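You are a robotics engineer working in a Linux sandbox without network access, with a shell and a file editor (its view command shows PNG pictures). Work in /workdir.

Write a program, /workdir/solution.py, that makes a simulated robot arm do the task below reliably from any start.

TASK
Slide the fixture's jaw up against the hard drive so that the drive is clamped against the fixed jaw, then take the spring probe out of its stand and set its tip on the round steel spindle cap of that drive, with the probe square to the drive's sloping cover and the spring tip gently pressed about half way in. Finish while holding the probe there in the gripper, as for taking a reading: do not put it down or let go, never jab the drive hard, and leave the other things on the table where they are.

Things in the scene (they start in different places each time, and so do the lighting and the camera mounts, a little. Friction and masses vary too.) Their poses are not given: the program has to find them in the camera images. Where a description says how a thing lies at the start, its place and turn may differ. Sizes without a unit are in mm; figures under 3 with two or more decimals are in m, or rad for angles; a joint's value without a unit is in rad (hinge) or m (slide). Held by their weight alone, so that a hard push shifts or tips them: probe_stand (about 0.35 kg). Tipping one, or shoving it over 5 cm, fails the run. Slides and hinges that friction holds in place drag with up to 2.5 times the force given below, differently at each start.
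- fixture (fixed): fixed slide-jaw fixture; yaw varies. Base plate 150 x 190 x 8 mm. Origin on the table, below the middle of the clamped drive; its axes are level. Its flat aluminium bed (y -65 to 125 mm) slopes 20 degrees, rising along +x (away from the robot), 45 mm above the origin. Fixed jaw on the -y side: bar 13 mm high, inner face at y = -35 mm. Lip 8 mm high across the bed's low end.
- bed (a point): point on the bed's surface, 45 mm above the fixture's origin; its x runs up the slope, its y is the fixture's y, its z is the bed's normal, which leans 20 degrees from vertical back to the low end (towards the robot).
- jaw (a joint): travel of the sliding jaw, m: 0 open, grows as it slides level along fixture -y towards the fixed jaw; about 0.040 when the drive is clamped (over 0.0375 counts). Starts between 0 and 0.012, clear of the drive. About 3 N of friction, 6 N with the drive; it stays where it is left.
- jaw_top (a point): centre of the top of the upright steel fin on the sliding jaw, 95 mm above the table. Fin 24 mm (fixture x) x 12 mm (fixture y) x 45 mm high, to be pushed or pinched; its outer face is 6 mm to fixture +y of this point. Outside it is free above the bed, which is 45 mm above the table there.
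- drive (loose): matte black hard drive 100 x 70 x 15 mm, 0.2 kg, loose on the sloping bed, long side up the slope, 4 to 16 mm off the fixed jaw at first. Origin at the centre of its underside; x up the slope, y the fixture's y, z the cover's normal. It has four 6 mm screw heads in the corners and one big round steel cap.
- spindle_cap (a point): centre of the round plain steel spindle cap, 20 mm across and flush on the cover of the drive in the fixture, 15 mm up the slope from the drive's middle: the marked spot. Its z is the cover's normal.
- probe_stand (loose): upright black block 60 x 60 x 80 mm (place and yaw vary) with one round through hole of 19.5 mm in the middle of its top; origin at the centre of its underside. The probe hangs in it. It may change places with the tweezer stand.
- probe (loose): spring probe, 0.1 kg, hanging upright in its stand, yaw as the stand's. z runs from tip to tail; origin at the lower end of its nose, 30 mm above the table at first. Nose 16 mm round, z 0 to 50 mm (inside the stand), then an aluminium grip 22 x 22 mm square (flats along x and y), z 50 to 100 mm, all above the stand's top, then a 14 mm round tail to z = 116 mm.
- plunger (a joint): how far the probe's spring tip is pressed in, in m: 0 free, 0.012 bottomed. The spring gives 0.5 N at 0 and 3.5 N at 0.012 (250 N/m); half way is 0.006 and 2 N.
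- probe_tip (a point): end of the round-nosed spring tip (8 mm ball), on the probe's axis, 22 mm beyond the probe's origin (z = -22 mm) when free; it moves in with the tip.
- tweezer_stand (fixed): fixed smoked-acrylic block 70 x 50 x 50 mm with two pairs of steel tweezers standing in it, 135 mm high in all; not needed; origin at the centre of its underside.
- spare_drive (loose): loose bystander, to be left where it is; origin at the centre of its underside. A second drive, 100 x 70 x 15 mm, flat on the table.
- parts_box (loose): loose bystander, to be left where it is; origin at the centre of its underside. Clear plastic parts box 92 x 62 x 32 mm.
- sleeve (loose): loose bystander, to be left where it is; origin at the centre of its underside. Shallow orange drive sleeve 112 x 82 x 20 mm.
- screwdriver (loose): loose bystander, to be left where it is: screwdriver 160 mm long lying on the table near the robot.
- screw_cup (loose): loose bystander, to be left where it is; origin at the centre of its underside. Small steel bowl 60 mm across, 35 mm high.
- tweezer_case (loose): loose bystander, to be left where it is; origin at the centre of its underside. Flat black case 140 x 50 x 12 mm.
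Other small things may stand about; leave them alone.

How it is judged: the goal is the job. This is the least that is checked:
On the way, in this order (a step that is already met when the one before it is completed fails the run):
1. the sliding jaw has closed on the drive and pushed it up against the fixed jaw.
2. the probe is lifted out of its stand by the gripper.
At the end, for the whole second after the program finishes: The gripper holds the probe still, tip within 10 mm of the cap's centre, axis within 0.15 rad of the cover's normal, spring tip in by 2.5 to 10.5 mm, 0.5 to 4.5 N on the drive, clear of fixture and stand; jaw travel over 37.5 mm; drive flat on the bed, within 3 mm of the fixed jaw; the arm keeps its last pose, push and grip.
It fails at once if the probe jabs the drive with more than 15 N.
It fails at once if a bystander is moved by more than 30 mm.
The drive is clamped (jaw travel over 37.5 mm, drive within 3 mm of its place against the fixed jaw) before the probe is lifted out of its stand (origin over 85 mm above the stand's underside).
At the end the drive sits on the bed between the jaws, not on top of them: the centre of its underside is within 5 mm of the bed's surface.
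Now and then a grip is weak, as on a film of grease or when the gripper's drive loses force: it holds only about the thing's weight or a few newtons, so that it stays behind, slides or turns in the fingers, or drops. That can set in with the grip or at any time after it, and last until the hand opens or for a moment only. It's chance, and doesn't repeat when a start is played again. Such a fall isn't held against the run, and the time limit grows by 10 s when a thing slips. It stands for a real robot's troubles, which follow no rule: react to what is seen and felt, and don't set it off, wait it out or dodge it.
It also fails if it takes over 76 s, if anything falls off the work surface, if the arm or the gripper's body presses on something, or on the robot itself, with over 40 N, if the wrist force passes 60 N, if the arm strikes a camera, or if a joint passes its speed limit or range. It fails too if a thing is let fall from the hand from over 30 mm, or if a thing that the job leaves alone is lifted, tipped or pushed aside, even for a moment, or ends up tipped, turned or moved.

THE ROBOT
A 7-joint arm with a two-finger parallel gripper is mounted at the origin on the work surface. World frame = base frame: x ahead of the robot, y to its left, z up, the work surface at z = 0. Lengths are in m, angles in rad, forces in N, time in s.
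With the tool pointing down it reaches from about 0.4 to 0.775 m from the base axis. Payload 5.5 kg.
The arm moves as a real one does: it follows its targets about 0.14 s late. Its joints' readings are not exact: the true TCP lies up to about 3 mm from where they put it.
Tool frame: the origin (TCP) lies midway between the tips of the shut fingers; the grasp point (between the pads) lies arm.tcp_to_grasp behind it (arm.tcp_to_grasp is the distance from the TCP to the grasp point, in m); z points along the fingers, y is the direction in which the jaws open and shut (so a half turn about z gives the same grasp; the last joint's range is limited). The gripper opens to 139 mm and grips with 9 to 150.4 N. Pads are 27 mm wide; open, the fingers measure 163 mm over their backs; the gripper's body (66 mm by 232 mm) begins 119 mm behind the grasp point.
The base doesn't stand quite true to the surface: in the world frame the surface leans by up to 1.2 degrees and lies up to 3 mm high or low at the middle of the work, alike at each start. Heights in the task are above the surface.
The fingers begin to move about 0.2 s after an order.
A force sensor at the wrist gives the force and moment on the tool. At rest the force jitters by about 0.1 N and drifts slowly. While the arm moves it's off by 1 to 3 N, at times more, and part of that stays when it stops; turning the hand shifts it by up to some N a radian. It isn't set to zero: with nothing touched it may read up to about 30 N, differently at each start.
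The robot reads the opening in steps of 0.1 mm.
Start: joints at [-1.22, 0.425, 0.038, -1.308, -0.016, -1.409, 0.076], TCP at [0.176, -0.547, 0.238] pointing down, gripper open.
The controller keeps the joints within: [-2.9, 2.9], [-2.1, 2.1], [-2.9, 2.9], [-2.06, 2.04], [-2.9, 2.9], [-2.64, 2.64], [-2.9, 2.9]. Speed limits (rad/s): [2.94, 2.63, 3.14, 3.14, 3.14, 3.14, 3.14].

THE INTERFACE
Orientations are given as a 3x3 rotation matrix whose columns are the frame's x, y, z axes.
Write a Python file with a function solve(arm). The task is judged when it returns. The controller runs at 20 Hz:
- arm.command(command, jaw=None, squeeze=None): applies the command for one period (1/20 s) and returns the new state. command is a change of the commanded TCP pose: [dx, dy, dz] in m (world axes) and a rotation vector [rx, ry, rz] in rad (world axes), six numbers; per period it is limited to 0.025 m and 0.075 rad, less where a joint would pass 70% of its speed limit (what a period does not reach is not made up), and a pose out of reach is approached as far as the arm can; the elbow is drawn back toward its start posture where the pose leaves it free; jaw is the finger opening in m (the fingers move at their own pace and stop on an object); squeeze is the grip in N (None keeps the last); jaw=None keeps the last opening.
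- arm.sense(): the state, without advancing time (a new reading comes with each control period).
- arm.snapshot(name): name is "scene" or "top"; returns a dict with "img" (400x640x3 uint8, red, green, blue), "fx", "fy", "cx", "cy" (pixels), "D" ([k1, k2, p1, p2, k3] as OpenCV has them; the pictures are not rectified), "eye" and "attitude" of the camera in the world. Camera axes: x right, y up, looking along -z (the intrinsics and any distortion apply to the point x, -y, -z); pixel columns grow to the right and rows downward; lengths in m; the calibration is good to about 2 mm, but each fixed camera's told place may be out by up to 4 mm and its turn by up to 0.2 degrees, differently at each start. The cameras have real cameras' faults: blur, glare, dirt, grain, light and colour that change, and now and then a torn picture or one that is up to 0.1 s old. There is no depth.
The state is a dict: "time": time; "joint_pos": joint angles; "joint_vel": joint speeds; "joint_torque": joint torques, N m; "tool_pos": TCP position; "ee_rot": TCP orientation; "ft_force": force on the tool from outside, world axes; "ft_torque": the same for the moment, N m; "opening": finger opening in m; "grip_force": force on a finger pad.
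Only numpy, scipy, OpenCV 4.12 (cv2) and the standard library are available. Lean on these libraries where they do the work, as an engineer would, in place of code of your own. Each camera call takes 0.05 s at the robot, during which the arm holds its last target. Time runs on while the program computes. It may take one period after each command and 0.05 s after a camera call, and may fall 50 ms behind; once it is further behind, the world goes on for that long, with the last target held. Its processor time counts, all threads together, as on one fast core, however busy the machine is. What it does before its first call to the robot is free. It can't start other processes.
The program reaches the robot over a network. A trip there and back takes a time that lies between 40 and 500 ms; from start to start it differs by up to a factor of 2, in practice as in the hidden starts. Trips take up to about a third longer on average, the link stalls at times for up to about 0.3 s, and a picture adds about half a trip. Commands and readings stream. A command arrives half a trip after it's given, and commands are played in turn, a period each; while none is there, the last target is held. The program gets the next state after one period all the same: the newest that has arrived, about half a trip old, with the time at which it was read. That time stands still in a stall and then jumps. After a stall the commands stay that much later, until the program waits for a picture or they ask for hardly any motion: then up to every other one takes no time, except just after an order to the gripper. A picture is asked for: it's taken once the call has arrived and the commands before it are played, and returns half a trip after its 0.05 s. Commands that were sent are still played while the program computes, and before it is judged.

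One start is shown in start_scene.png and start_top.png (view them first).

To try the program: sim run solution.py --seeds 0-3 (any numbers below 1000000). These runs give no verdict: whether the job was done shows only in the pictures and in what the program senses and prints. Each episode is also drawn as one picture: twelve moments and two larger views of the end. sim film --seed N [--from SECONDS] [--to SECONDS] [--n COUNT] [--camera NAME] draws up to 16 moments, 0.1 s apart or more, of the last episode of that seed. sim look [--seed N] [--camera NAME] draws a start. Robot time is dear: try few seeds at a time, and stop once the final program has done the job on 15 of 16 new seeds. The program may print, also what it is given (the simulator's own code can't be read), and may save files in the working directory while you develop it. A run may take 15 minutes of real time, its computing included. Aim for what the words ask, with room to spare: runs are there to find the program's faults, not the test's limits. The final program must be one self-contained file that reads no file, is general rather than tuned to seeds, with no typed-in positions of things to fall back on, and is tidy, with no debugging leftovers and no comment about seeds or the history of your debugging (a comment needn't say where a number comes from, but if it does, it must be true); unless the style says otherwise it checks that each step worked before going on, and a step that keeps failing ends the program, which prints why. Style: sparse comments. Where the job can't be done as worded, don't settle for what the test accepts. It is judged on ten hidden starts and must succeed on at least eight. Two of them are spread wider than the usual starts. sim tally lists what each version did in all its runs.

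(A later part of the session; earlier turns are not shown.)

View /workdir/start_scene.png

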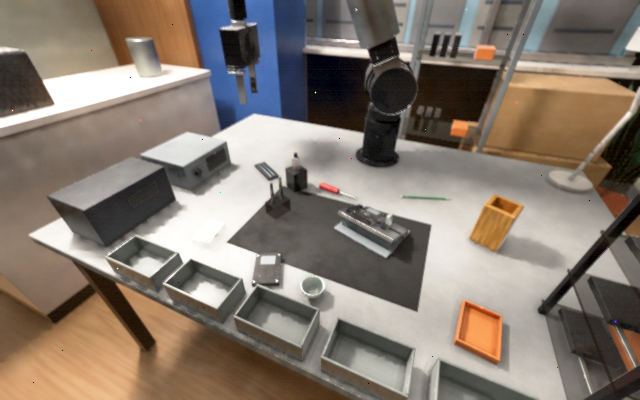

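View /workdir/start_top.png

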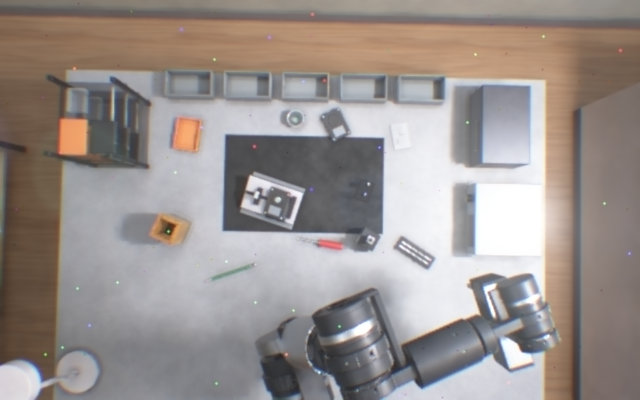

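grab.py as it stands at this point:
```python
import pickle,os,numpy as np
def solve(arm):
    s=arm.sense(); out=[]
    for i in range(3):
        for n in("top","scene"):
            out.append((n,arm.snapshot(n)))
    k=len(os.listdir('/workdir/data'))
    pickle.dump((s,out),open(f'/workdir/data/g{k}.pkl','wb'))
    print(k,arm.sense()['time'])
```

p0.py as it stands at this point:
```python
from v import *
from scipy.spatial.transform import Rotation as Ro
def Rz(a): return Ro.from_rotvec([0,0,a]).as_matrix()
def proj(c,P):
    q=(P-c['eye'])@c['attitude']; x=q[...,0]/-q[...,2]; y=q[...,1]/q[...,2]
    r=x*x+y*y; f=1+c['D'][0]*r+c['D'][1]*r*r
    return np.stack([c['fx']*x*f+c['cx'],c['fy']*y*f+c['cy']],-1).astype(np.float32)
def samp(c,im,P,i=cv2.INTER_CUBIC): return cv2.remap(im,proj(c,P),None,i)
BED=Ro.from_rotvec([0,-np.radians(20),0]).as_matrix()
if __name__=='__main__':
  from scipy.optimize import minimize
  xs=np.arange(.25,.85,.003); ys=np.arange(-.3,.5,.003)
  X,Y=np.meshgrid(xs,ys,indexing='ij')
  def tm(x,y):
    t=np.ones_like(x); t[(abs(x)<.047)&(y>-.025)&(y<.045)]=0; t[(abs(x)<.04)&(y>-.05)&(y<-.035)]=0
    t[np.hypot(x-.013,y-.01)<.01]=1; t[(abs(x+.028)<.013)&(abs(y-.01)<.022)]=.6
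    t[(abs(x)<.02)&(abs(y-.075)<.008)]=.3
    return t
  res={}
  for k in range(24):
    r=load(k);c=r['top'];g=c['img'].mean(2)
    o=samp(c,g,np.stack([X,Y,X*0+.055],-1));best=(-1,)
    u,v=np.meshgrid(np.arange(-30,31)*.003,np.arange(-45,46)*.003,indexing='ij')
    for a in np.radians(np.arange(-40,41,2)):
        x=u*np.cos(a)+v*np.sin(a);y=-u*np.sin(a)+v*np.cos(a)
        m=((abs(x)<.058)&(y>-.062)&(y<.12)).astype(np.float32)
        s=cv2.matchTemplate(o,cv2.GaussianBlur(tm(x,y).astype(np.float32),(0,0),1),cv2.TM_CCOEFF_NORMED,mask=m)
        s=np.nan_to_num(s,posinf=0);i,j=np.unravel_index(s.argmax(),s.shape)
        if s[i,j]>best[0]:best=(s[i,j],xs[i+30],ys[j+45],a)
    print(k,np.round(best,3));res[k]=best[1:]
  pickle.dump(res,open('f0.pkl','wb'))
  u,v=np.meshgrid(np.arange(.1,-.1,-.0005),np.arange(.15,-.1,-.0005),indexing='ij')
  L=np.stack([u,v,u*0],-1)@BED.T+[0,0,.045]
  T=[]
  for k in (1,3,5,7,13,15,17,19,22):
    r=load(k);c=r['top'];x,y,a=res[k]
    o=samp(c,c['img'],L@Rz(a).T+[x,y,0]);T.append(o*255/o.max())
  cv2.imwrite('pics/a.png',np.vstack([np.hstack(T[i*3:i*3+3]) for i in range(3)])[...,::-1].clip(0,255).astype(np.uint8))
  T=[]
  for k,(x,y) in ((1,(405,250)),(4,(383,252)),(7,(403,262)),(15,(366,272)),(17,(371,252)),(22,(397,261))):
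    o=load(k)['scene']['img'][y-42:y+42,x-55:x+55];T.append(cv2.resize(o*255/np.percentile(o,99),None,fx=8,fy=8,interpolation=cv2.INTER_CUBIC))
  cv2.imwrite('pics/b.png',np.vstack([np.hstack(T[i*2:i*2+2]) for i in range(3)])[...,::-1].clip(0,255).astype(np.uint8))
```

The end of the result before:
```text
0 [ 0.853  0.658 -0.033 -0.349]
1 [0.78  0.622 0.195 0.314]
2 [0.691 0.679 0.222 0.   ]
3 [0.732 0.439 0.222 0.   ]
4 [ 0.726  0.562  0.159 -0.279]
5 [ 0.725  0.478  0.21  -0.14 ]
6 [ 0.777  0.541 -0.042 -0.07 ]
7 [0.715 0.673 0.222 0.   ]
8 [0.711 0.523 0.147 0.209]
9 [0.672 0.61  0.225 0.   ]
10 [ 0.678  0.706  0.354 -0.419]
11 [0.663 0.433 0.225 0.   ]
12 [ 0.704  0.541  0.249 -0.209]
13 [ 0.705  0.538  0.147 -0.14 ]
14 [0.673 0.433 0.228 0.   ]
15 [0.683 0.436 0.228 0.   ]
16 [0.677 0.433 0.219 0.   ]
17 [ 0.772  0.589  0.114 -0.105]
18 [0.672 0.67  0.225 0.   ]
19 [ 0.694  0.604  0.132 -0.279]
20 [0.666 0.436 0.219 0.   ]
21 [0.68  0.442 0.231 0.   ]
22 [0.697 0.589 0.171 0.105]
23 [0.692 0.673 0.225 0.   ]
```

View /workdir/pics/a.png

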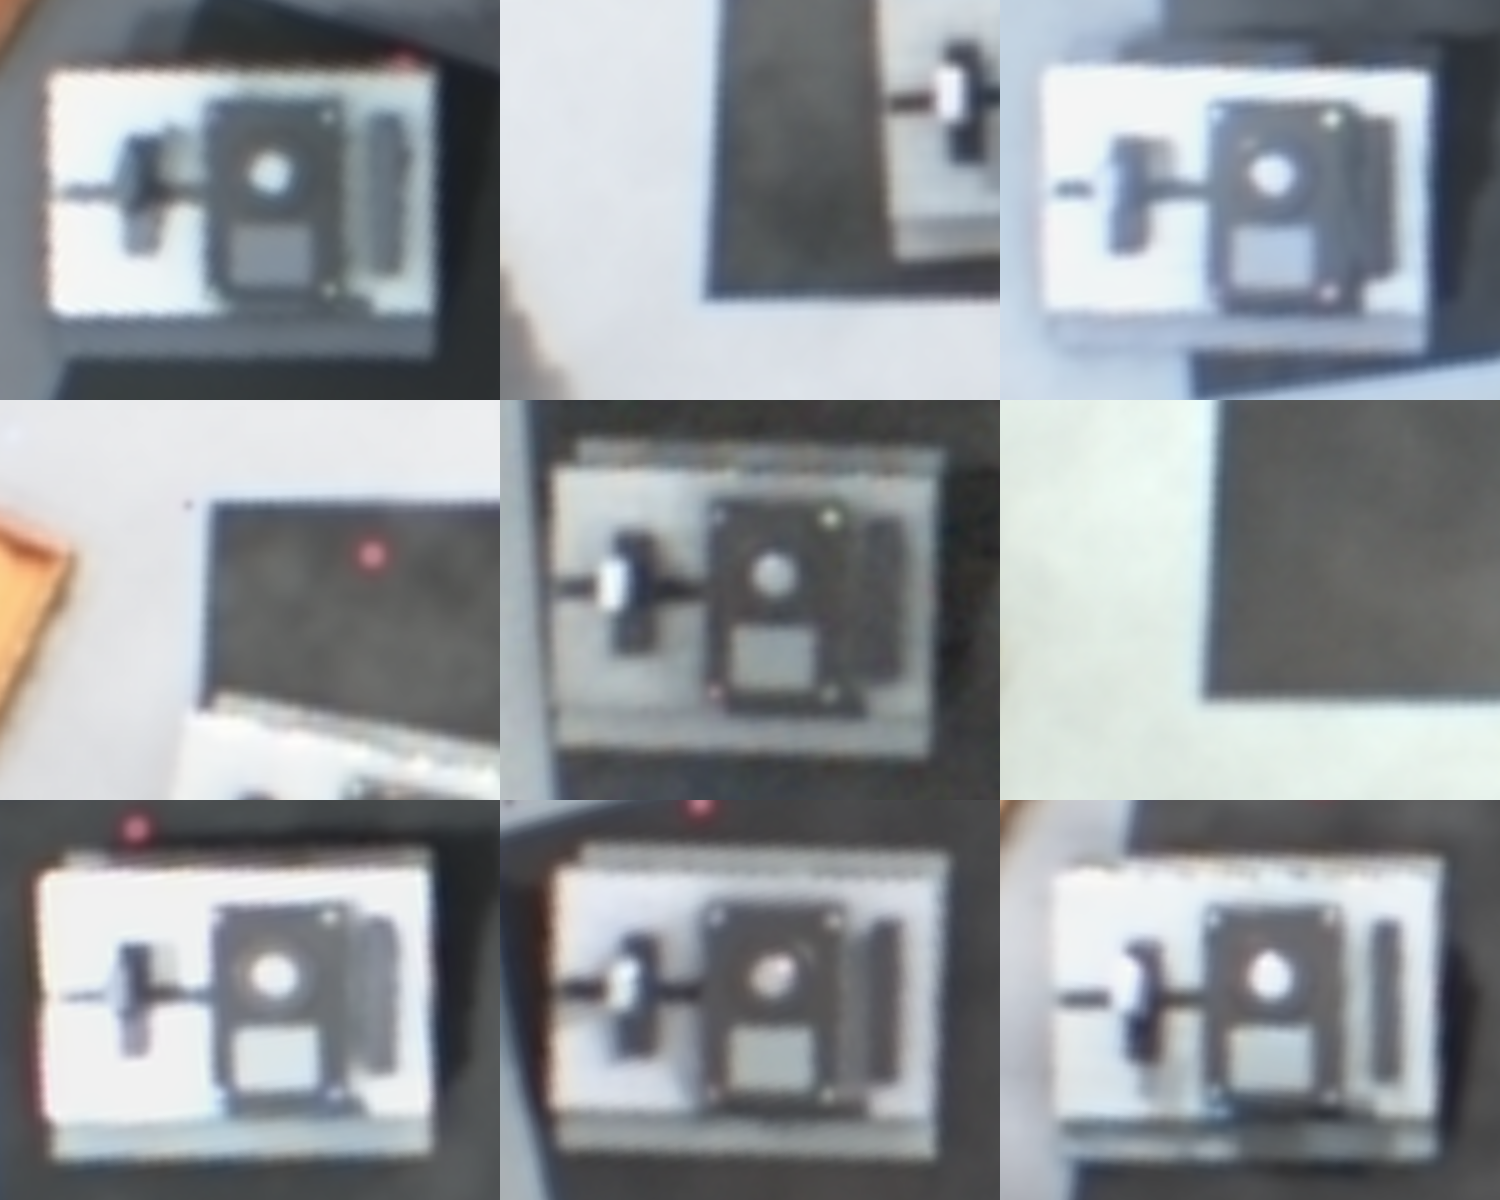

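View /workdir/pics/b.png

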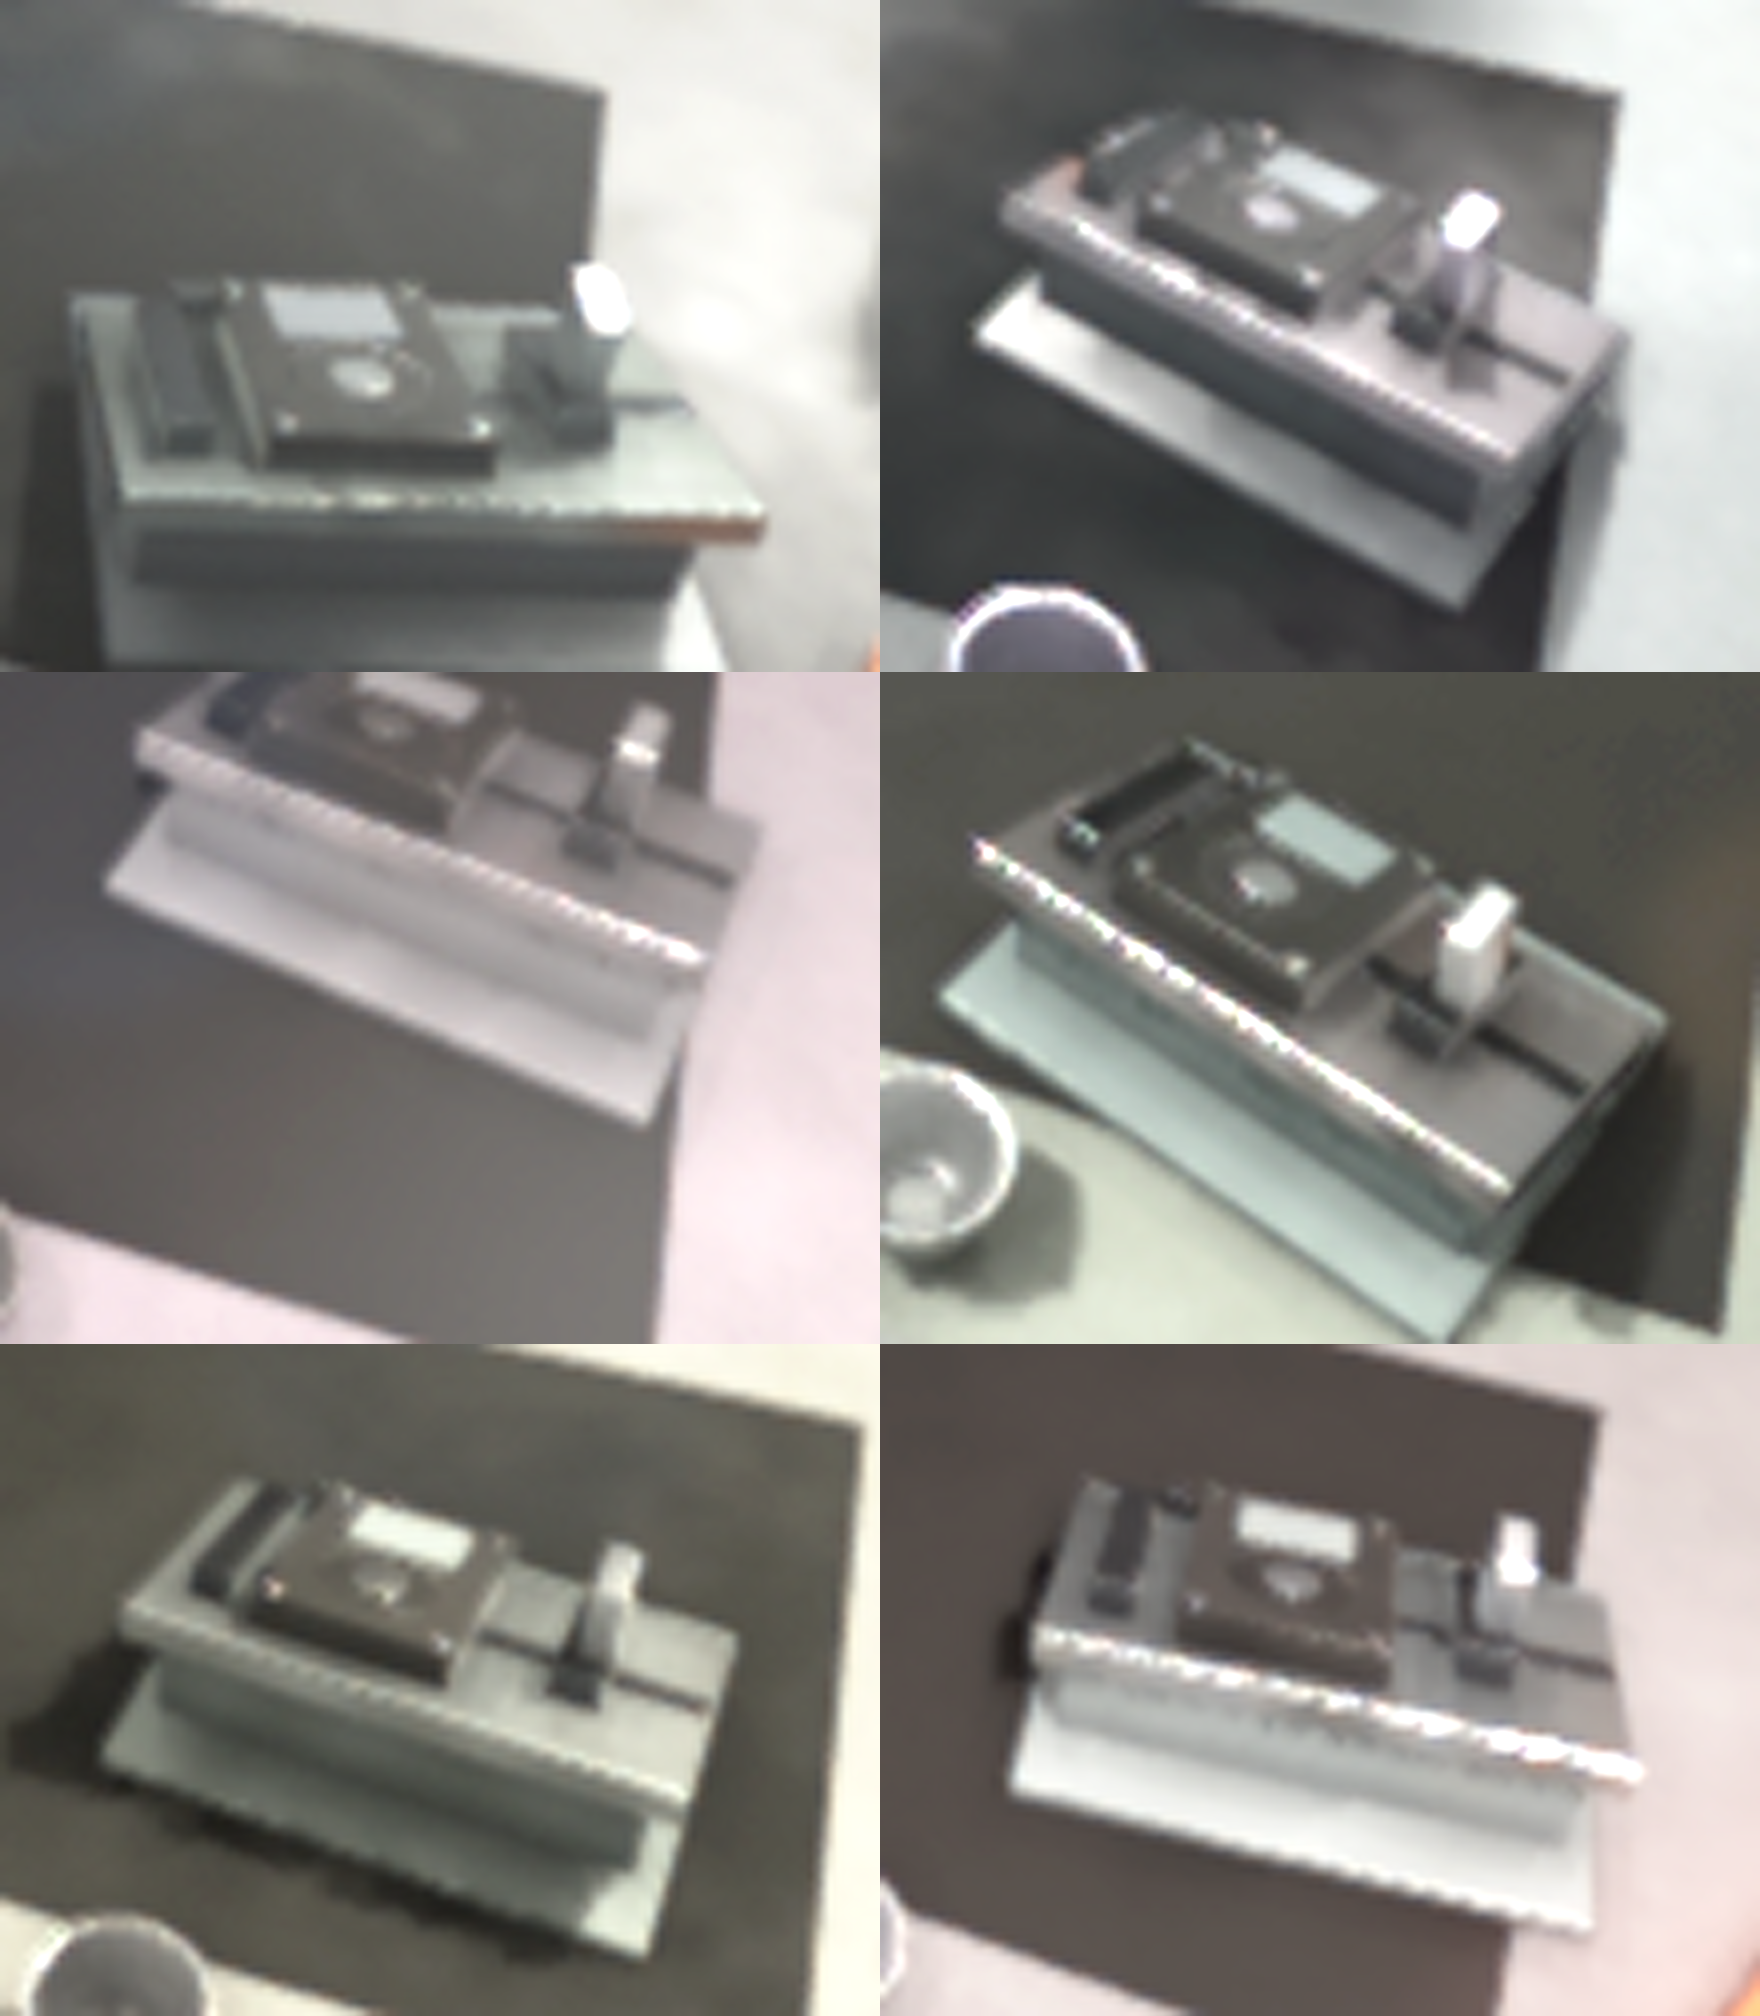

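```bash
cd /workdir; cat > vis.py <<'E'
import itertools

import cv2
import numpy as np
from scipy.optimize import least_squares, minimize
from scipy.spatial.transform import Rotation

MM = 1e-3
EX, EY, EZ = EYE = np.eye(3)


def rot(vector):
    return Rotation.from_rotvec(vector).as_matrix()


def yawed(angle):
    c, s = np.cos(angle), np.sin(angle)
    return np.array([[c, -s, 0], [s, c, 0], [0, 0, 1]])


BED_ROT = rot(-np.radians(20) * EY)
BED_POS = 45 * MM * EZ


# ---------------------------------------------------------------- vision

class View:
    """A few pictures from one camera, merged, with its calibration."""

    def __init__(self, shots):
        shot = shots[0]
        self.eye, self.attitude = np.array(shot["eye"]), np.array(shot["attitude"])
        self.K = np.array([[shot["fx"], 0, shot["cx"]], [0, shot["fy"], shot["cy"]], [0, 0, 1]])
        self.D = np.array(shot["D"], float)
        frames = [cv2.GaussianBlur(s["img"].astype(np.float32), (0, 0), 0.6) for s in shots]
        # The middle colour channel drops hot pixels, the median frame torn pictures.
        frames = [middle(*cv2.split(f)) for f in frames]
        self.grey = middle(*frames) if len(frames) == 3 else np.mean(frames, axis=0)
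        self.slope = cv2.merge([cv2.Scharr(self.grey, -1, *d) / 32 for d in ((1, 0), (0, 1))])
        centre = self.slope[100:300, 180:460]
        self.floor = 0.7 * np.median(np.abs(centre)) + 0.006 * self.grey[100:300, 180:460].std() + 0.1

    def pixel(self, points):
        q = (points - self.eye) @ self.attitude
        xy = q[..., :2] * [-1, 1] / q[..., 2:]
        r2 = (xy * xy).sum(-1, keepdims=True)
        xy = xy * (1 + r2 * (self.D[0] + r2 * (self.D[1] + r2 * self.D[4])))
        return xy * self.K.diagonal()[:2] + self.K[:2, 2]

    def at_height(self, point, z):
        return self.eye + (point - self.eye) * (z - self.eye[2]) / (point[2] - self.eye[2])


def middle(a, b, c):
    return np.maximum(np.minimum(a, b), np.minimum(np.maximum(a, b), c))


def sample(image, pixels):
    return cv2.remap(image, pixels.astype(np.float32), None, cv2.INTER_CUBIC,
                     borderMode=cv2.BORDER_REPLICATE)


class Part:
    """A box (mm), or a round post or disc, in a model's frame; `slide` names what moves it along y."""

    def __init__(self, x, y, z, on_bed=False, slide=None, round_=False, weight=1.0):
        self.lo, self.hi = np.array([x, y, z], float).T * MM
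        self.R, self.p = (BED_ROT, BED_POS) if on_bed else (EYE, np.zeros(3))
        self.slide, self.round, self.weight = slide, round_, weight

    def origin(self, slides):
        return self.p if self.slide is None else self.p + slides[self.slide] * EY

    def edges(self, eye):
        mid, half = (self.lo + self.hi) / 2, (self.hi - self.lo) / 2
        if self.round:
            facing = np.arctan2(eye[1] - mid[1], eye[0] - mid[0]) + np.arange(9) * np.pi / 4
            rim = mid + half * np.c_[np.cos(facing), np.sin(facing), np.ones(9)]
            sides = [(rim[i], rim[i] - 2 * half[2] * EZ) for i in (2, 6) if half[2]]
            return list(zip(rim, rim[1:])) + sides
        corners = np.unique(list(itertools.product(*zip(self.lo, self.hi))), axis=0)
        return [(a, b) for a, b in itertools.combinations(corners, 2) if (a != b).sum() == 1]

    def hides(self, points, eye, slides):
        if self.lo[2] == self.hi[2]:
            return np.zeros(len(points), bool)
        start = (points - self.origin(slides)) @ self.R
        ray = (eye - points) @ self.R + 1e-12
        inset = 0.15 * MM + self.round * 0.15 * (self.hi - self.lo) * [1, 1, 0]
        a, b = (self.lo + inset - start) / ray, (self.hi - inset - start) / ray
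        return np.maximum(np.minimum(a, b).max(1), 0) < np.maximum(a, b).min(1)


JAW, DRIVE = 0, 1
FIN_Y = 83
FIXTURE = [
    Part((-75, 75), (-65, 125), (0, 8), weight=0.6),
    Part((-62, 62), (-65, 125), (-10, 0), True),
    Part((-40, 40), (-50, -35), (0, 13), True, weight=0.7),
    Part((-3, 3), (45, 120), (0, 0), True, weight=0.5),
    Part((-30, 30), (75, 91), (0, 13), True, JAW, weight=0.7),
    Part((-12, 12), (FIN_Y - 6, FIN_Y + 6), (55, 95), False, JAW),
    Part((-50, 50), (-35, 35), (0, 15), True, DRIVE),
    Part((-44, -14), (-21, 21), (15, 15), True, DRIVE),
    Part((5, 25), (-10, 10), (15, 15), True, DRIVE, round_=True),
]
STAND = [
    Part((-30, 30), (-30, 30), (0, 80)),
    Part((-11, 11), (-11, 11), (80, 130), weight=1.5),
    Part((-7, 7), (-7, 7), (130, 146), round_=True),
]


class Outline:
    """The edges of a model that a camera sees near a given pose, scored by the contrast across them."""

    def __init__(self, view, parts, position, R, slides=(0.0, 0.0), blockers=()):
        self.view = view
        eye = (view.eye - position) @ R
        pieces, moves, weights = [], [], []
        steps = np.linspace(0.15, 0.85, 4)[:, None]
        for part in parts:
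            origin = part.origin(slides)
            for a, b in part.edges((eye - origin) @ part.R):
                count = int(np.ceil(np.linalg.norm(b - a) / 0.026))
                for i in range(count):
                    pieces.append((a + (b - a) * (i + steps) / count) @ part.R.T + origin)
                    moves.append([part.slide == JAW, part.slide == DRIVE])
                    weights.append(part.weight)
        pieces = np.array(pieces)
        hidden = np.any([p.hides(pieces.reshape(-1, 3), eye, slides) for p in (*parts, *blockers)], 0)
        pixels = view.pixel(pieces @ R.T + position)
        length = np.linalg.norm(pixels[:, -1] - pixels[:, 0], axis=1) / 0.7
        keep = (hidden.reshape(-1, 4).sum(1) <= 1) & (length > 1)
        self.pieces, self.moves = pieces[keep], np.array(moves, float)[keep]
        self.weights = (np.array(weights) * length)[keep]
        self.slides = np.array(slides)

    def contrast(self, position, R, slides=None, shift=0.0):
        points = self.pieces
        if slides is not None:
            points = points + (self.moves @ (slides - self.slides))[:, None, None] * EY
        pixels = self.view.pixel(points @ R.T + position) + shift
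        along = pixels[:, -1] - pixels[:, 0]
        slope = sample(self.view.slope, pixels).mean(1) / self.view.floor
        length = np.hypot(*along.T)
        across = (slope[:, 0] * along[:, 1] - slope[:, 1] * along[:, 0]) / length
        return across, (slope * along).sum(1) / length

    def score(self, *pose):
        across, lengthwise = self.contrast(*pose)
        gain = np.log1p(across ** 2 / (4 + 2 * lengthwise ** 2))
        return gain @ self.weights / self.weights.sum()


def climb(score, start, steps, rounds):
    start, steps = np.array(start, float), np.array(steps, float)
    simplex = np.vstack([np.zeros(len(steps)), np.eye(len(steps))]) - 0.2
    best = minimize(lambda u: -score(start + u * steps), simplex[0], method="Nelder-Mead",
                    options=dict(initial_simplex=simplex, maxfev=rounds, xatol=0.03, fatol=1e-3))
    return start + best.x * steps, -best.fun


def match_from_above(view, paint, radius, height, yaws, coarse, count):
    """Best places and yaws of a pattern in the picture as mapped onto a level plane."""
    cell = 0.0025
    x, y = np.meshgrid(np.arange(0.2, 0.9, cell), np.arange(-0.6, 0.55, cell), indexing="ij")
    grid = np.dstack([x, y, np.full_like(x, height)])

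    def band(image):
        return cv2.GaussianBlur(image, (0, 0), 0.8) - cv2.GaussianBlur(image, (0, 0), coarse)

    plan = band(sample(view.grey, view.pixel(grid)))
    plan /= np.sqrt(cv2.GaussianBlur(plan ** 2, (0, 0), 2 * coarse) + (1.5 * view.floor) ** 2)
    n, pad = int(radius / cell), 10
    u, v = np.mgrid[-n - pad:n + pad + 1, -n - pad:n + pad + 1] * cell / MM
    scores = []
    for yaw in yaws:
        c, s = np.cos(yaw), np.sin(yaw)
        pattern = paint(c * u + s * v, c * v - s * u).astype(np.float32)
        pattern = band(cv2.GaussianBlur(pattern, (0, 0), 1.0))[pad:-pad, pad:-pad]
        scores.append(cv2.matchTemplate(plan, pattern / np.linalg.norm(pattern), cv2.TM_CCORR))
    which, best = np.argmax(scores, 0), np.max(scores, 0)
    found = []
    for _ in range(count):
        i, j = np.unravel_index(best.argmax(), best.shape)
        found.append((grid[i + n, j + n] * [1, 1, 0], yaws[which[i, j]], best[i, j]))
        cv2.circle(best, (int(j), int(i)), 12, -1e9, -1)
    return found


def paint_fixture(x, y):
    def box(x0, x1, y0, y1):
        return (x > x0) & (x < x1) & (y > y0) & (y < y1)
    return np.select(
        [np.hypot(x - 9, y - 10) < 10, box(-46, -18, -11, 31), box(-54, 44, -25, 45),
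         box(-42, 34, -50, -35), box(-32, 24, 69, 85), box(-3, 3, 45, 120),
         box(-75, 62, -65, 125)],
        [0.9, 0.7, 0.1, 0.2, 0.4, 0.3, 1.0], 0.6)


def paint_probe(x, y):
    side = np.maximum(abs(x), abs(y))
    return np.select([np.hypot(x, y) < 6, side < 11.5], [0.0, 1.0], 0.0)


def fit_model(views, parts, position, yaw, slides=None, passes=2):
    """Fit a model standing on the table; the second camera may disagree by a small shift in its picture."""
    def unpack(p):
        return p[0] * EX + p[1] * EY + position[2] * EZ, yawed(p[2]), (p[5:] if len(p) > 5 else None)

    p = np.r_[position[:2], yaw, 0, 0, () if slides is None else slides]
    steps = np.array([0.003, 0.003, 0.04 if slides is not None else 0.12, 1, 1, 0.004, 0.004])[:len(p)]
    for turn in range(passes):
        place, R, s = unpack(p)
        top, side = (Outline(v, parts, place, R, (0, 0) if s is None else s) for v in views)

        def score(q):
            pose = unpack(q)
            return top.score(*pose) + side.score(*pose, q[3:5]) - 0.012 * q[3:5] @ q[3:5]

        if turn == 0:
            p[3:5] = max(itertools.product(np.arange(-3.6, 3.7, 1.2), repeat=2),
                         key=lambda d: side.score(place, R, s, np.array(d)) - 0.012 * np.dot(d, d))
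        p, value = climb(score, p, steps / (1 + turn), 35 * len(p))
    place, R, s = unpack(p)
    return dict(position=place, yaw=p[2], shift=p[3:5], slides=s, score=value)


def find_fixture(views):
    guesses = match_from_above(views[0], paint_fixture, 0.13, 0.055, np.radians(np.arange(-56, 57, 4)), 4, 2)
    fits = [fit_model(views, FIXTURE, p, yaw, (-0.006, 0.010)) for p, yaw, match in guesses
            if match > 0.8 * guesses[0][2]]
    return max(fits, key=lambda f: f["score"]), guesses


def find_stand(views):
    guesses = match_from_above(views[0], paint_probe, 0.03, 0.13, np.radians([0, 30, 60]), 3, 12)
    tries = []
    for p, _, match in guesses:
        ...
E
cat > t1.py <<'E'
from vis import *
import pickle,time,sys,glob
cv2.setNumThreads(1)
def views(k):
    s,out=pickle.load(open(f'/workdir/data/g{k}.pkl','rb'))
    return [View([o for m,o in out if m==n][:3]) for n in('top','scene')]
def draw(v,parts,f,shift,half,z=6):
    R=yawed(f['yaw']);o=Outline(v,parts,f['position'],R,(0,0) if f['slides'] is None else f['slides'])
    px=v.pixel(o.pieces@R.T+f['position'])+shift;c=px.reshape(-1,2).mean(0).astype(int)-half
    im=np.pad(v.grey,60)[c[1]+60:c[1]+60+2*half,c[0]+60:c[0]+60+2*half];im=(im-im.min())/np.ptp(im)
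    im=cv2.resize(im**.7*255,None,fx=z,fy=z,interpolation=cv2.INTER_CUBIC).clip(0,255).astype(np.uint8);im=cv2.cvtColor(im,cv2.COLOR_GRAY2BGR)
    for q in (px-c+.5)*z: cv2.line(im,tuple(q[0].astype(int)),tuple(q[-1].astype(int)),(0,0,255),1)
    return im
def sheet(T,n,name):
    T=T+[T[0]*0]*(-len(T)%n);cv2.imwrite(name,np.vstack([np.hstack(T[i:i+n]) for i in range(0,len(T),n)]))
if __name__=='__main__':
  T=[];res={}
  for k in range(24):
    V=views(k);t=time.process_time();f,g=find_fixture(V);res[k]=f
    print(k,f['position'].round(4),round(np.degrees(f['yaw']),1),f['shift'].round(1),(f['slides']*1e3).round(1),round(f['score'],2),[round(float(x[2]),1) for x in g],round(time.process_time()-t,2),[round(float(v.floor),2) for v in V])
    g=match_from_above(V[0], paint_probe, 0.03, 0.13, np.radians([0, 30, 60]), 3, 4)
    print('      ',[(x[0][:2].round(3).tolist(),round(float(x[2]),1)) for x in g])
    T+=[draw(V[0],FIXTURE,f,0,48,5),draw(V[1],FIXTURE,f,f['shift'],48,5)]
  sheet(T[:16],4,'pics/a.png');pickle.dump(res,open('f1.pkl','wb'))
E
OMP_NUM_THREADS=1 python3 t1.py
```

View /workdir/pics/a.png

```text
0 [ 0.6596 -0.0341  0.    ] -19.6 [ 0.2 -1.6] [-8.7 12.7] 5.92 [52.2, 23.6] 0.13 [0.92, 1.66]
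       [([0.39, -0.423], 15.4), ([0.488, -0.378], 13.0), ([0.528, -0.303], 11.5), ([0.715, -0.175], 11.1)]
1 [0.6246 0.1933 0.    ] 17.4 [-3.5  3.2] [-4.9 15.6] 6.35 [50.2, 23.6] 0.13 [0.68, 0.93]
       [([0.538, -0.158], 14.7), ([0.36, -0.36], 12.6), ([0.353, -0.443], 12.1), ([0.775, 0.1], 11.6)]
2 [0.5855 0.0625 0.    ] -16.4 [1.4 0.7] [-3.  7.] 5.78 [47.1, 21.6] 0.12 [0.92, 1.04]
       [([0.453, -0.405], 15.0), ([0.35, -0.39], 12.4), ([0.32, -0.473], 12.3), ([0.723, -0.14], 10.8)]
3 [0.4922 0.0572 0.    ] 3.5 [1.3 1.1] [-6.8  8.2] 5.64 [45.5, 22.5] 0.12 [0.97, 0.98]
       [([0.543, -0.393], 15.4), ([0.46, 0.057], 11.3), ([0.37, -0.36], 10.8), ([0.435, -0.0], 10.4)]
4 [0.5651 0.1559 0.    ] -16.8 [-0.9 -0.4] [-3.8 14.1] 6.23 [53.0, 27.2] 0.12 [1.0, 1.12]
       [([0.608, -0.14], 15.9), ([0.318, -0.455], 12.1), ([0.533, 0.165], 11.1), ([0.69, -0.158], 10.7)]
5 [0.4814 0.2117 0.    ] -8.8 [-1.1  1.8] [-10.4  10.2] 5.34 [47.1, 22.9] 0.13 [0.85, 1.85]
       [([0.6, -0.118], 12.8), ([0.333, -0.433], 12.7), ([0.37, -0.36], 12.0), ([0.715, -0.185], 11.0)]
6 [ 0.5407 -0.0403  0.    ] -5.4 [-0.2  1.5] [-11.4  11.2] 5.93 [45.6, 19.5] 0.13 [1.11, 1.29]
       [([0.408, -0.198], 16.1), ([0.378, -0.433], 13.2), ([0.758, 0.075], 12.3), ([0.405, -0.358], 10.7)]
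7 [0.5348 0.1613 0.    ] -10.4 [ 2.  -0.4] [-2.4  4.4] 5.78 [41.2, 22.9] 0.13 [0.96, 0.59]
       [([0.58, -0.205], 15.1), ([0.36, -0.358], 12.2), ([0.33, -0.435], 10.9), ([0.5, 0.157], 10.7)]
8 [0.5247 0.1453 0.    ] 11.3 [0.5 2.9] [-8.1 10.5] 6.12 [53.3, 21.9] 0.13 [0.49, 1.22]
       [([0.403, -0.155], 16.3), ([0.333, -0.443], 13.5), ([0.365, -0.368], 12.7), ([0.71, 0.052], 10.0)]
9 [0.5137 0.1364 0.    ] 11.0 [ 0.8 -1.6] [-2.3 15.9] 5.62 [49.2, 28.0] 0.13 [0.79, 1.13]
       [([0.443, -0.425], 14.6), ([0.295, -0.49], 12.3), ([0.325, -0.413], 12.1), ([0.78, 0.015], 11.7)]
10 [0.5034 0.0027 0.    ] -14.6 [0.7 1.7] [-6.4 12.3] 5.96 [47.0, 24.1] 0.12 [1.03, 1.15]
       [([0.603, -0.32], 17.1), ([0.51, 0.01], 12.6), ([0.37, -0.453], 12.1), ([0.388, -0.37], 11.8)]
11 [0.6334 0.0841 0.    ] -19.4 [-1.2  2.2] [1.4 7. ] 5.55 [42.8, 21.0] 0.13 [0.81, 1.25]
       [([0.368, -0.448], 13.6), ([0.635, 0.082], 10.6), ([0.623, 0.135], 10.3), ([0.638, 0.185], 9.9)]
12 [0.5444 0.2451 0.    ] -13.6 [-2.   2.5] [-2.4 12. ] 6.25 [44.6, 19.8] 0.13 [0.89, 1.01]
       [([0.41, -0.215], 16.3), ([0.378, -0.38], 12.6), ([0.513, 0.247], 11.0), ([0.315, -0.438], 10.5)]
13 [0.5394 0.1459 0.    ] -9.5 [-0.8 -0.9] [ 1.8 12.1] 5.77 [48.2, 24.8] 0.14 [0.98, 1.15]
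       [([0.388, -0.33], 16.9), ([0.498, -0.31], 11.8), ([0.47, -0.393], 11.7), ([0.508, 0.15], 10.8)]
14 [0.4738 0.0173 0.    ] 14.1 [-0.3  0.9] [-5. 14.] 4.49 [35.9, 20.3] 0.13 [1.03, 2.03]
       [([0.443, -0.23], 13.7), ([0.4, -0.343], 12.8), ([0.363, -0.415], 11.2), ([0.44, 0.015], 11.0)]
15 [0.6542 0.1116 0.    ] -18.5 [-2.   1.9] [-3.7 13.7] 6.13 [46.2, 24.7] 0.13 [0.91, 0.69]
       [([0.628, -0.215], 16.2), ([0.325, -0.343], 12.7), ([0.3, -0.423], 11.6), ([0.618, 0.125], 10.9)]
16 [0.6133 0.0887 0.    ] -5.8 [1.8 3.8] [-5.1 14.7] 5.63 [46.3, 25.9] 0.14 [1.18, 0.81]
       [([0.478, -0.273], 17.1), ([0.353, -0.45], 13.1), ([0.395, -0.383], 13.1), ([0.575, 0.095], 11.0)]
17 [0.5921 0.1155 0.    ] -5.4 [-2.6  3.3] [-3.2  7.7] 6.72 [54.3, 25.0] 0.13 [0.94, 1.08]
       [([0.555, -0.423], 15.9), ([0.643, 0.5], 11.7), ([0.358, -0.38], 11.5), ([0.313, -0.45], 11.4)]
18 [0.4573 0.1822 0.    ] -17.1 [-1.1  2.4] [-7.6 14.2] 5.6 [40.4, 21.6] 0.14 [0.77, 0.9]
       [([0.425, -0.208], 13.6), ([0.308, -0.418], 11.6), ([0.775, 0.1], 10.8), ([0.495, 0.105], 10.5)]
19 [0.605  0.1299 0.    ] -17.7 [-0.1 -0.8] [-1.8 14.5] 6.5 [48.6, 24.2] 0.14 [0.69, 1.26]
       [([0.558, -0.228], 16.2), ([0.4, -0.385], 14.4), ([0.36, -0.453], 13.7), ([0.73, -0.133], 11.3)]
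20 [ 0.4849 -0.0248  0.    ] 0.3 [0.3 1.9] [0.1 5.4] 5.75 [47.3, 24.0] 0.13 [1.34, 0.99]
       [([0.603, -0.24], 13.3), ([0.35, -0.468], 12.1), ([0.453, -0.013], 10.7), ([0.718, -0.2], 10.5)]
21 [0.6204 0.2266 0.    ] -17.0 [-2.2 -1.1] [-5.   9.4] 4.3 [39.2, 22.1] 0.13 [0.93, 0.51]
       [([0.578, -0.423], 11.9), ([0.355, -0.388], 11.2), ([0.65, 0.152], 10.8), ([0.588, 0.237], 10.7)]
22 [0.5909 0.17   0.    ] 6.0 [1.1 0.1] [-4.1 13.8] 6.66 [49.0, 24.0] 0.13 [1.22, 0.94]
       [([0.483, -0.248], 16.2), ([0.4, -0.39], 12.1), ([0.35, -0.463], 11.9), ([0.738, 0.06], 10.7)]
23 [0.5628 0.0695 0.    ] -15.6 [0.3 0.8] [-5.3  7.9] 6.35 [47.5, 22.1] 0.13 [0.79, 0.79]
       [([0.44, -0.198], 16.1), ([0.355, -0.35], 12.4), ([0.528, 0.075], 10.9), ([0.308, -0.423], 10.6)]
```

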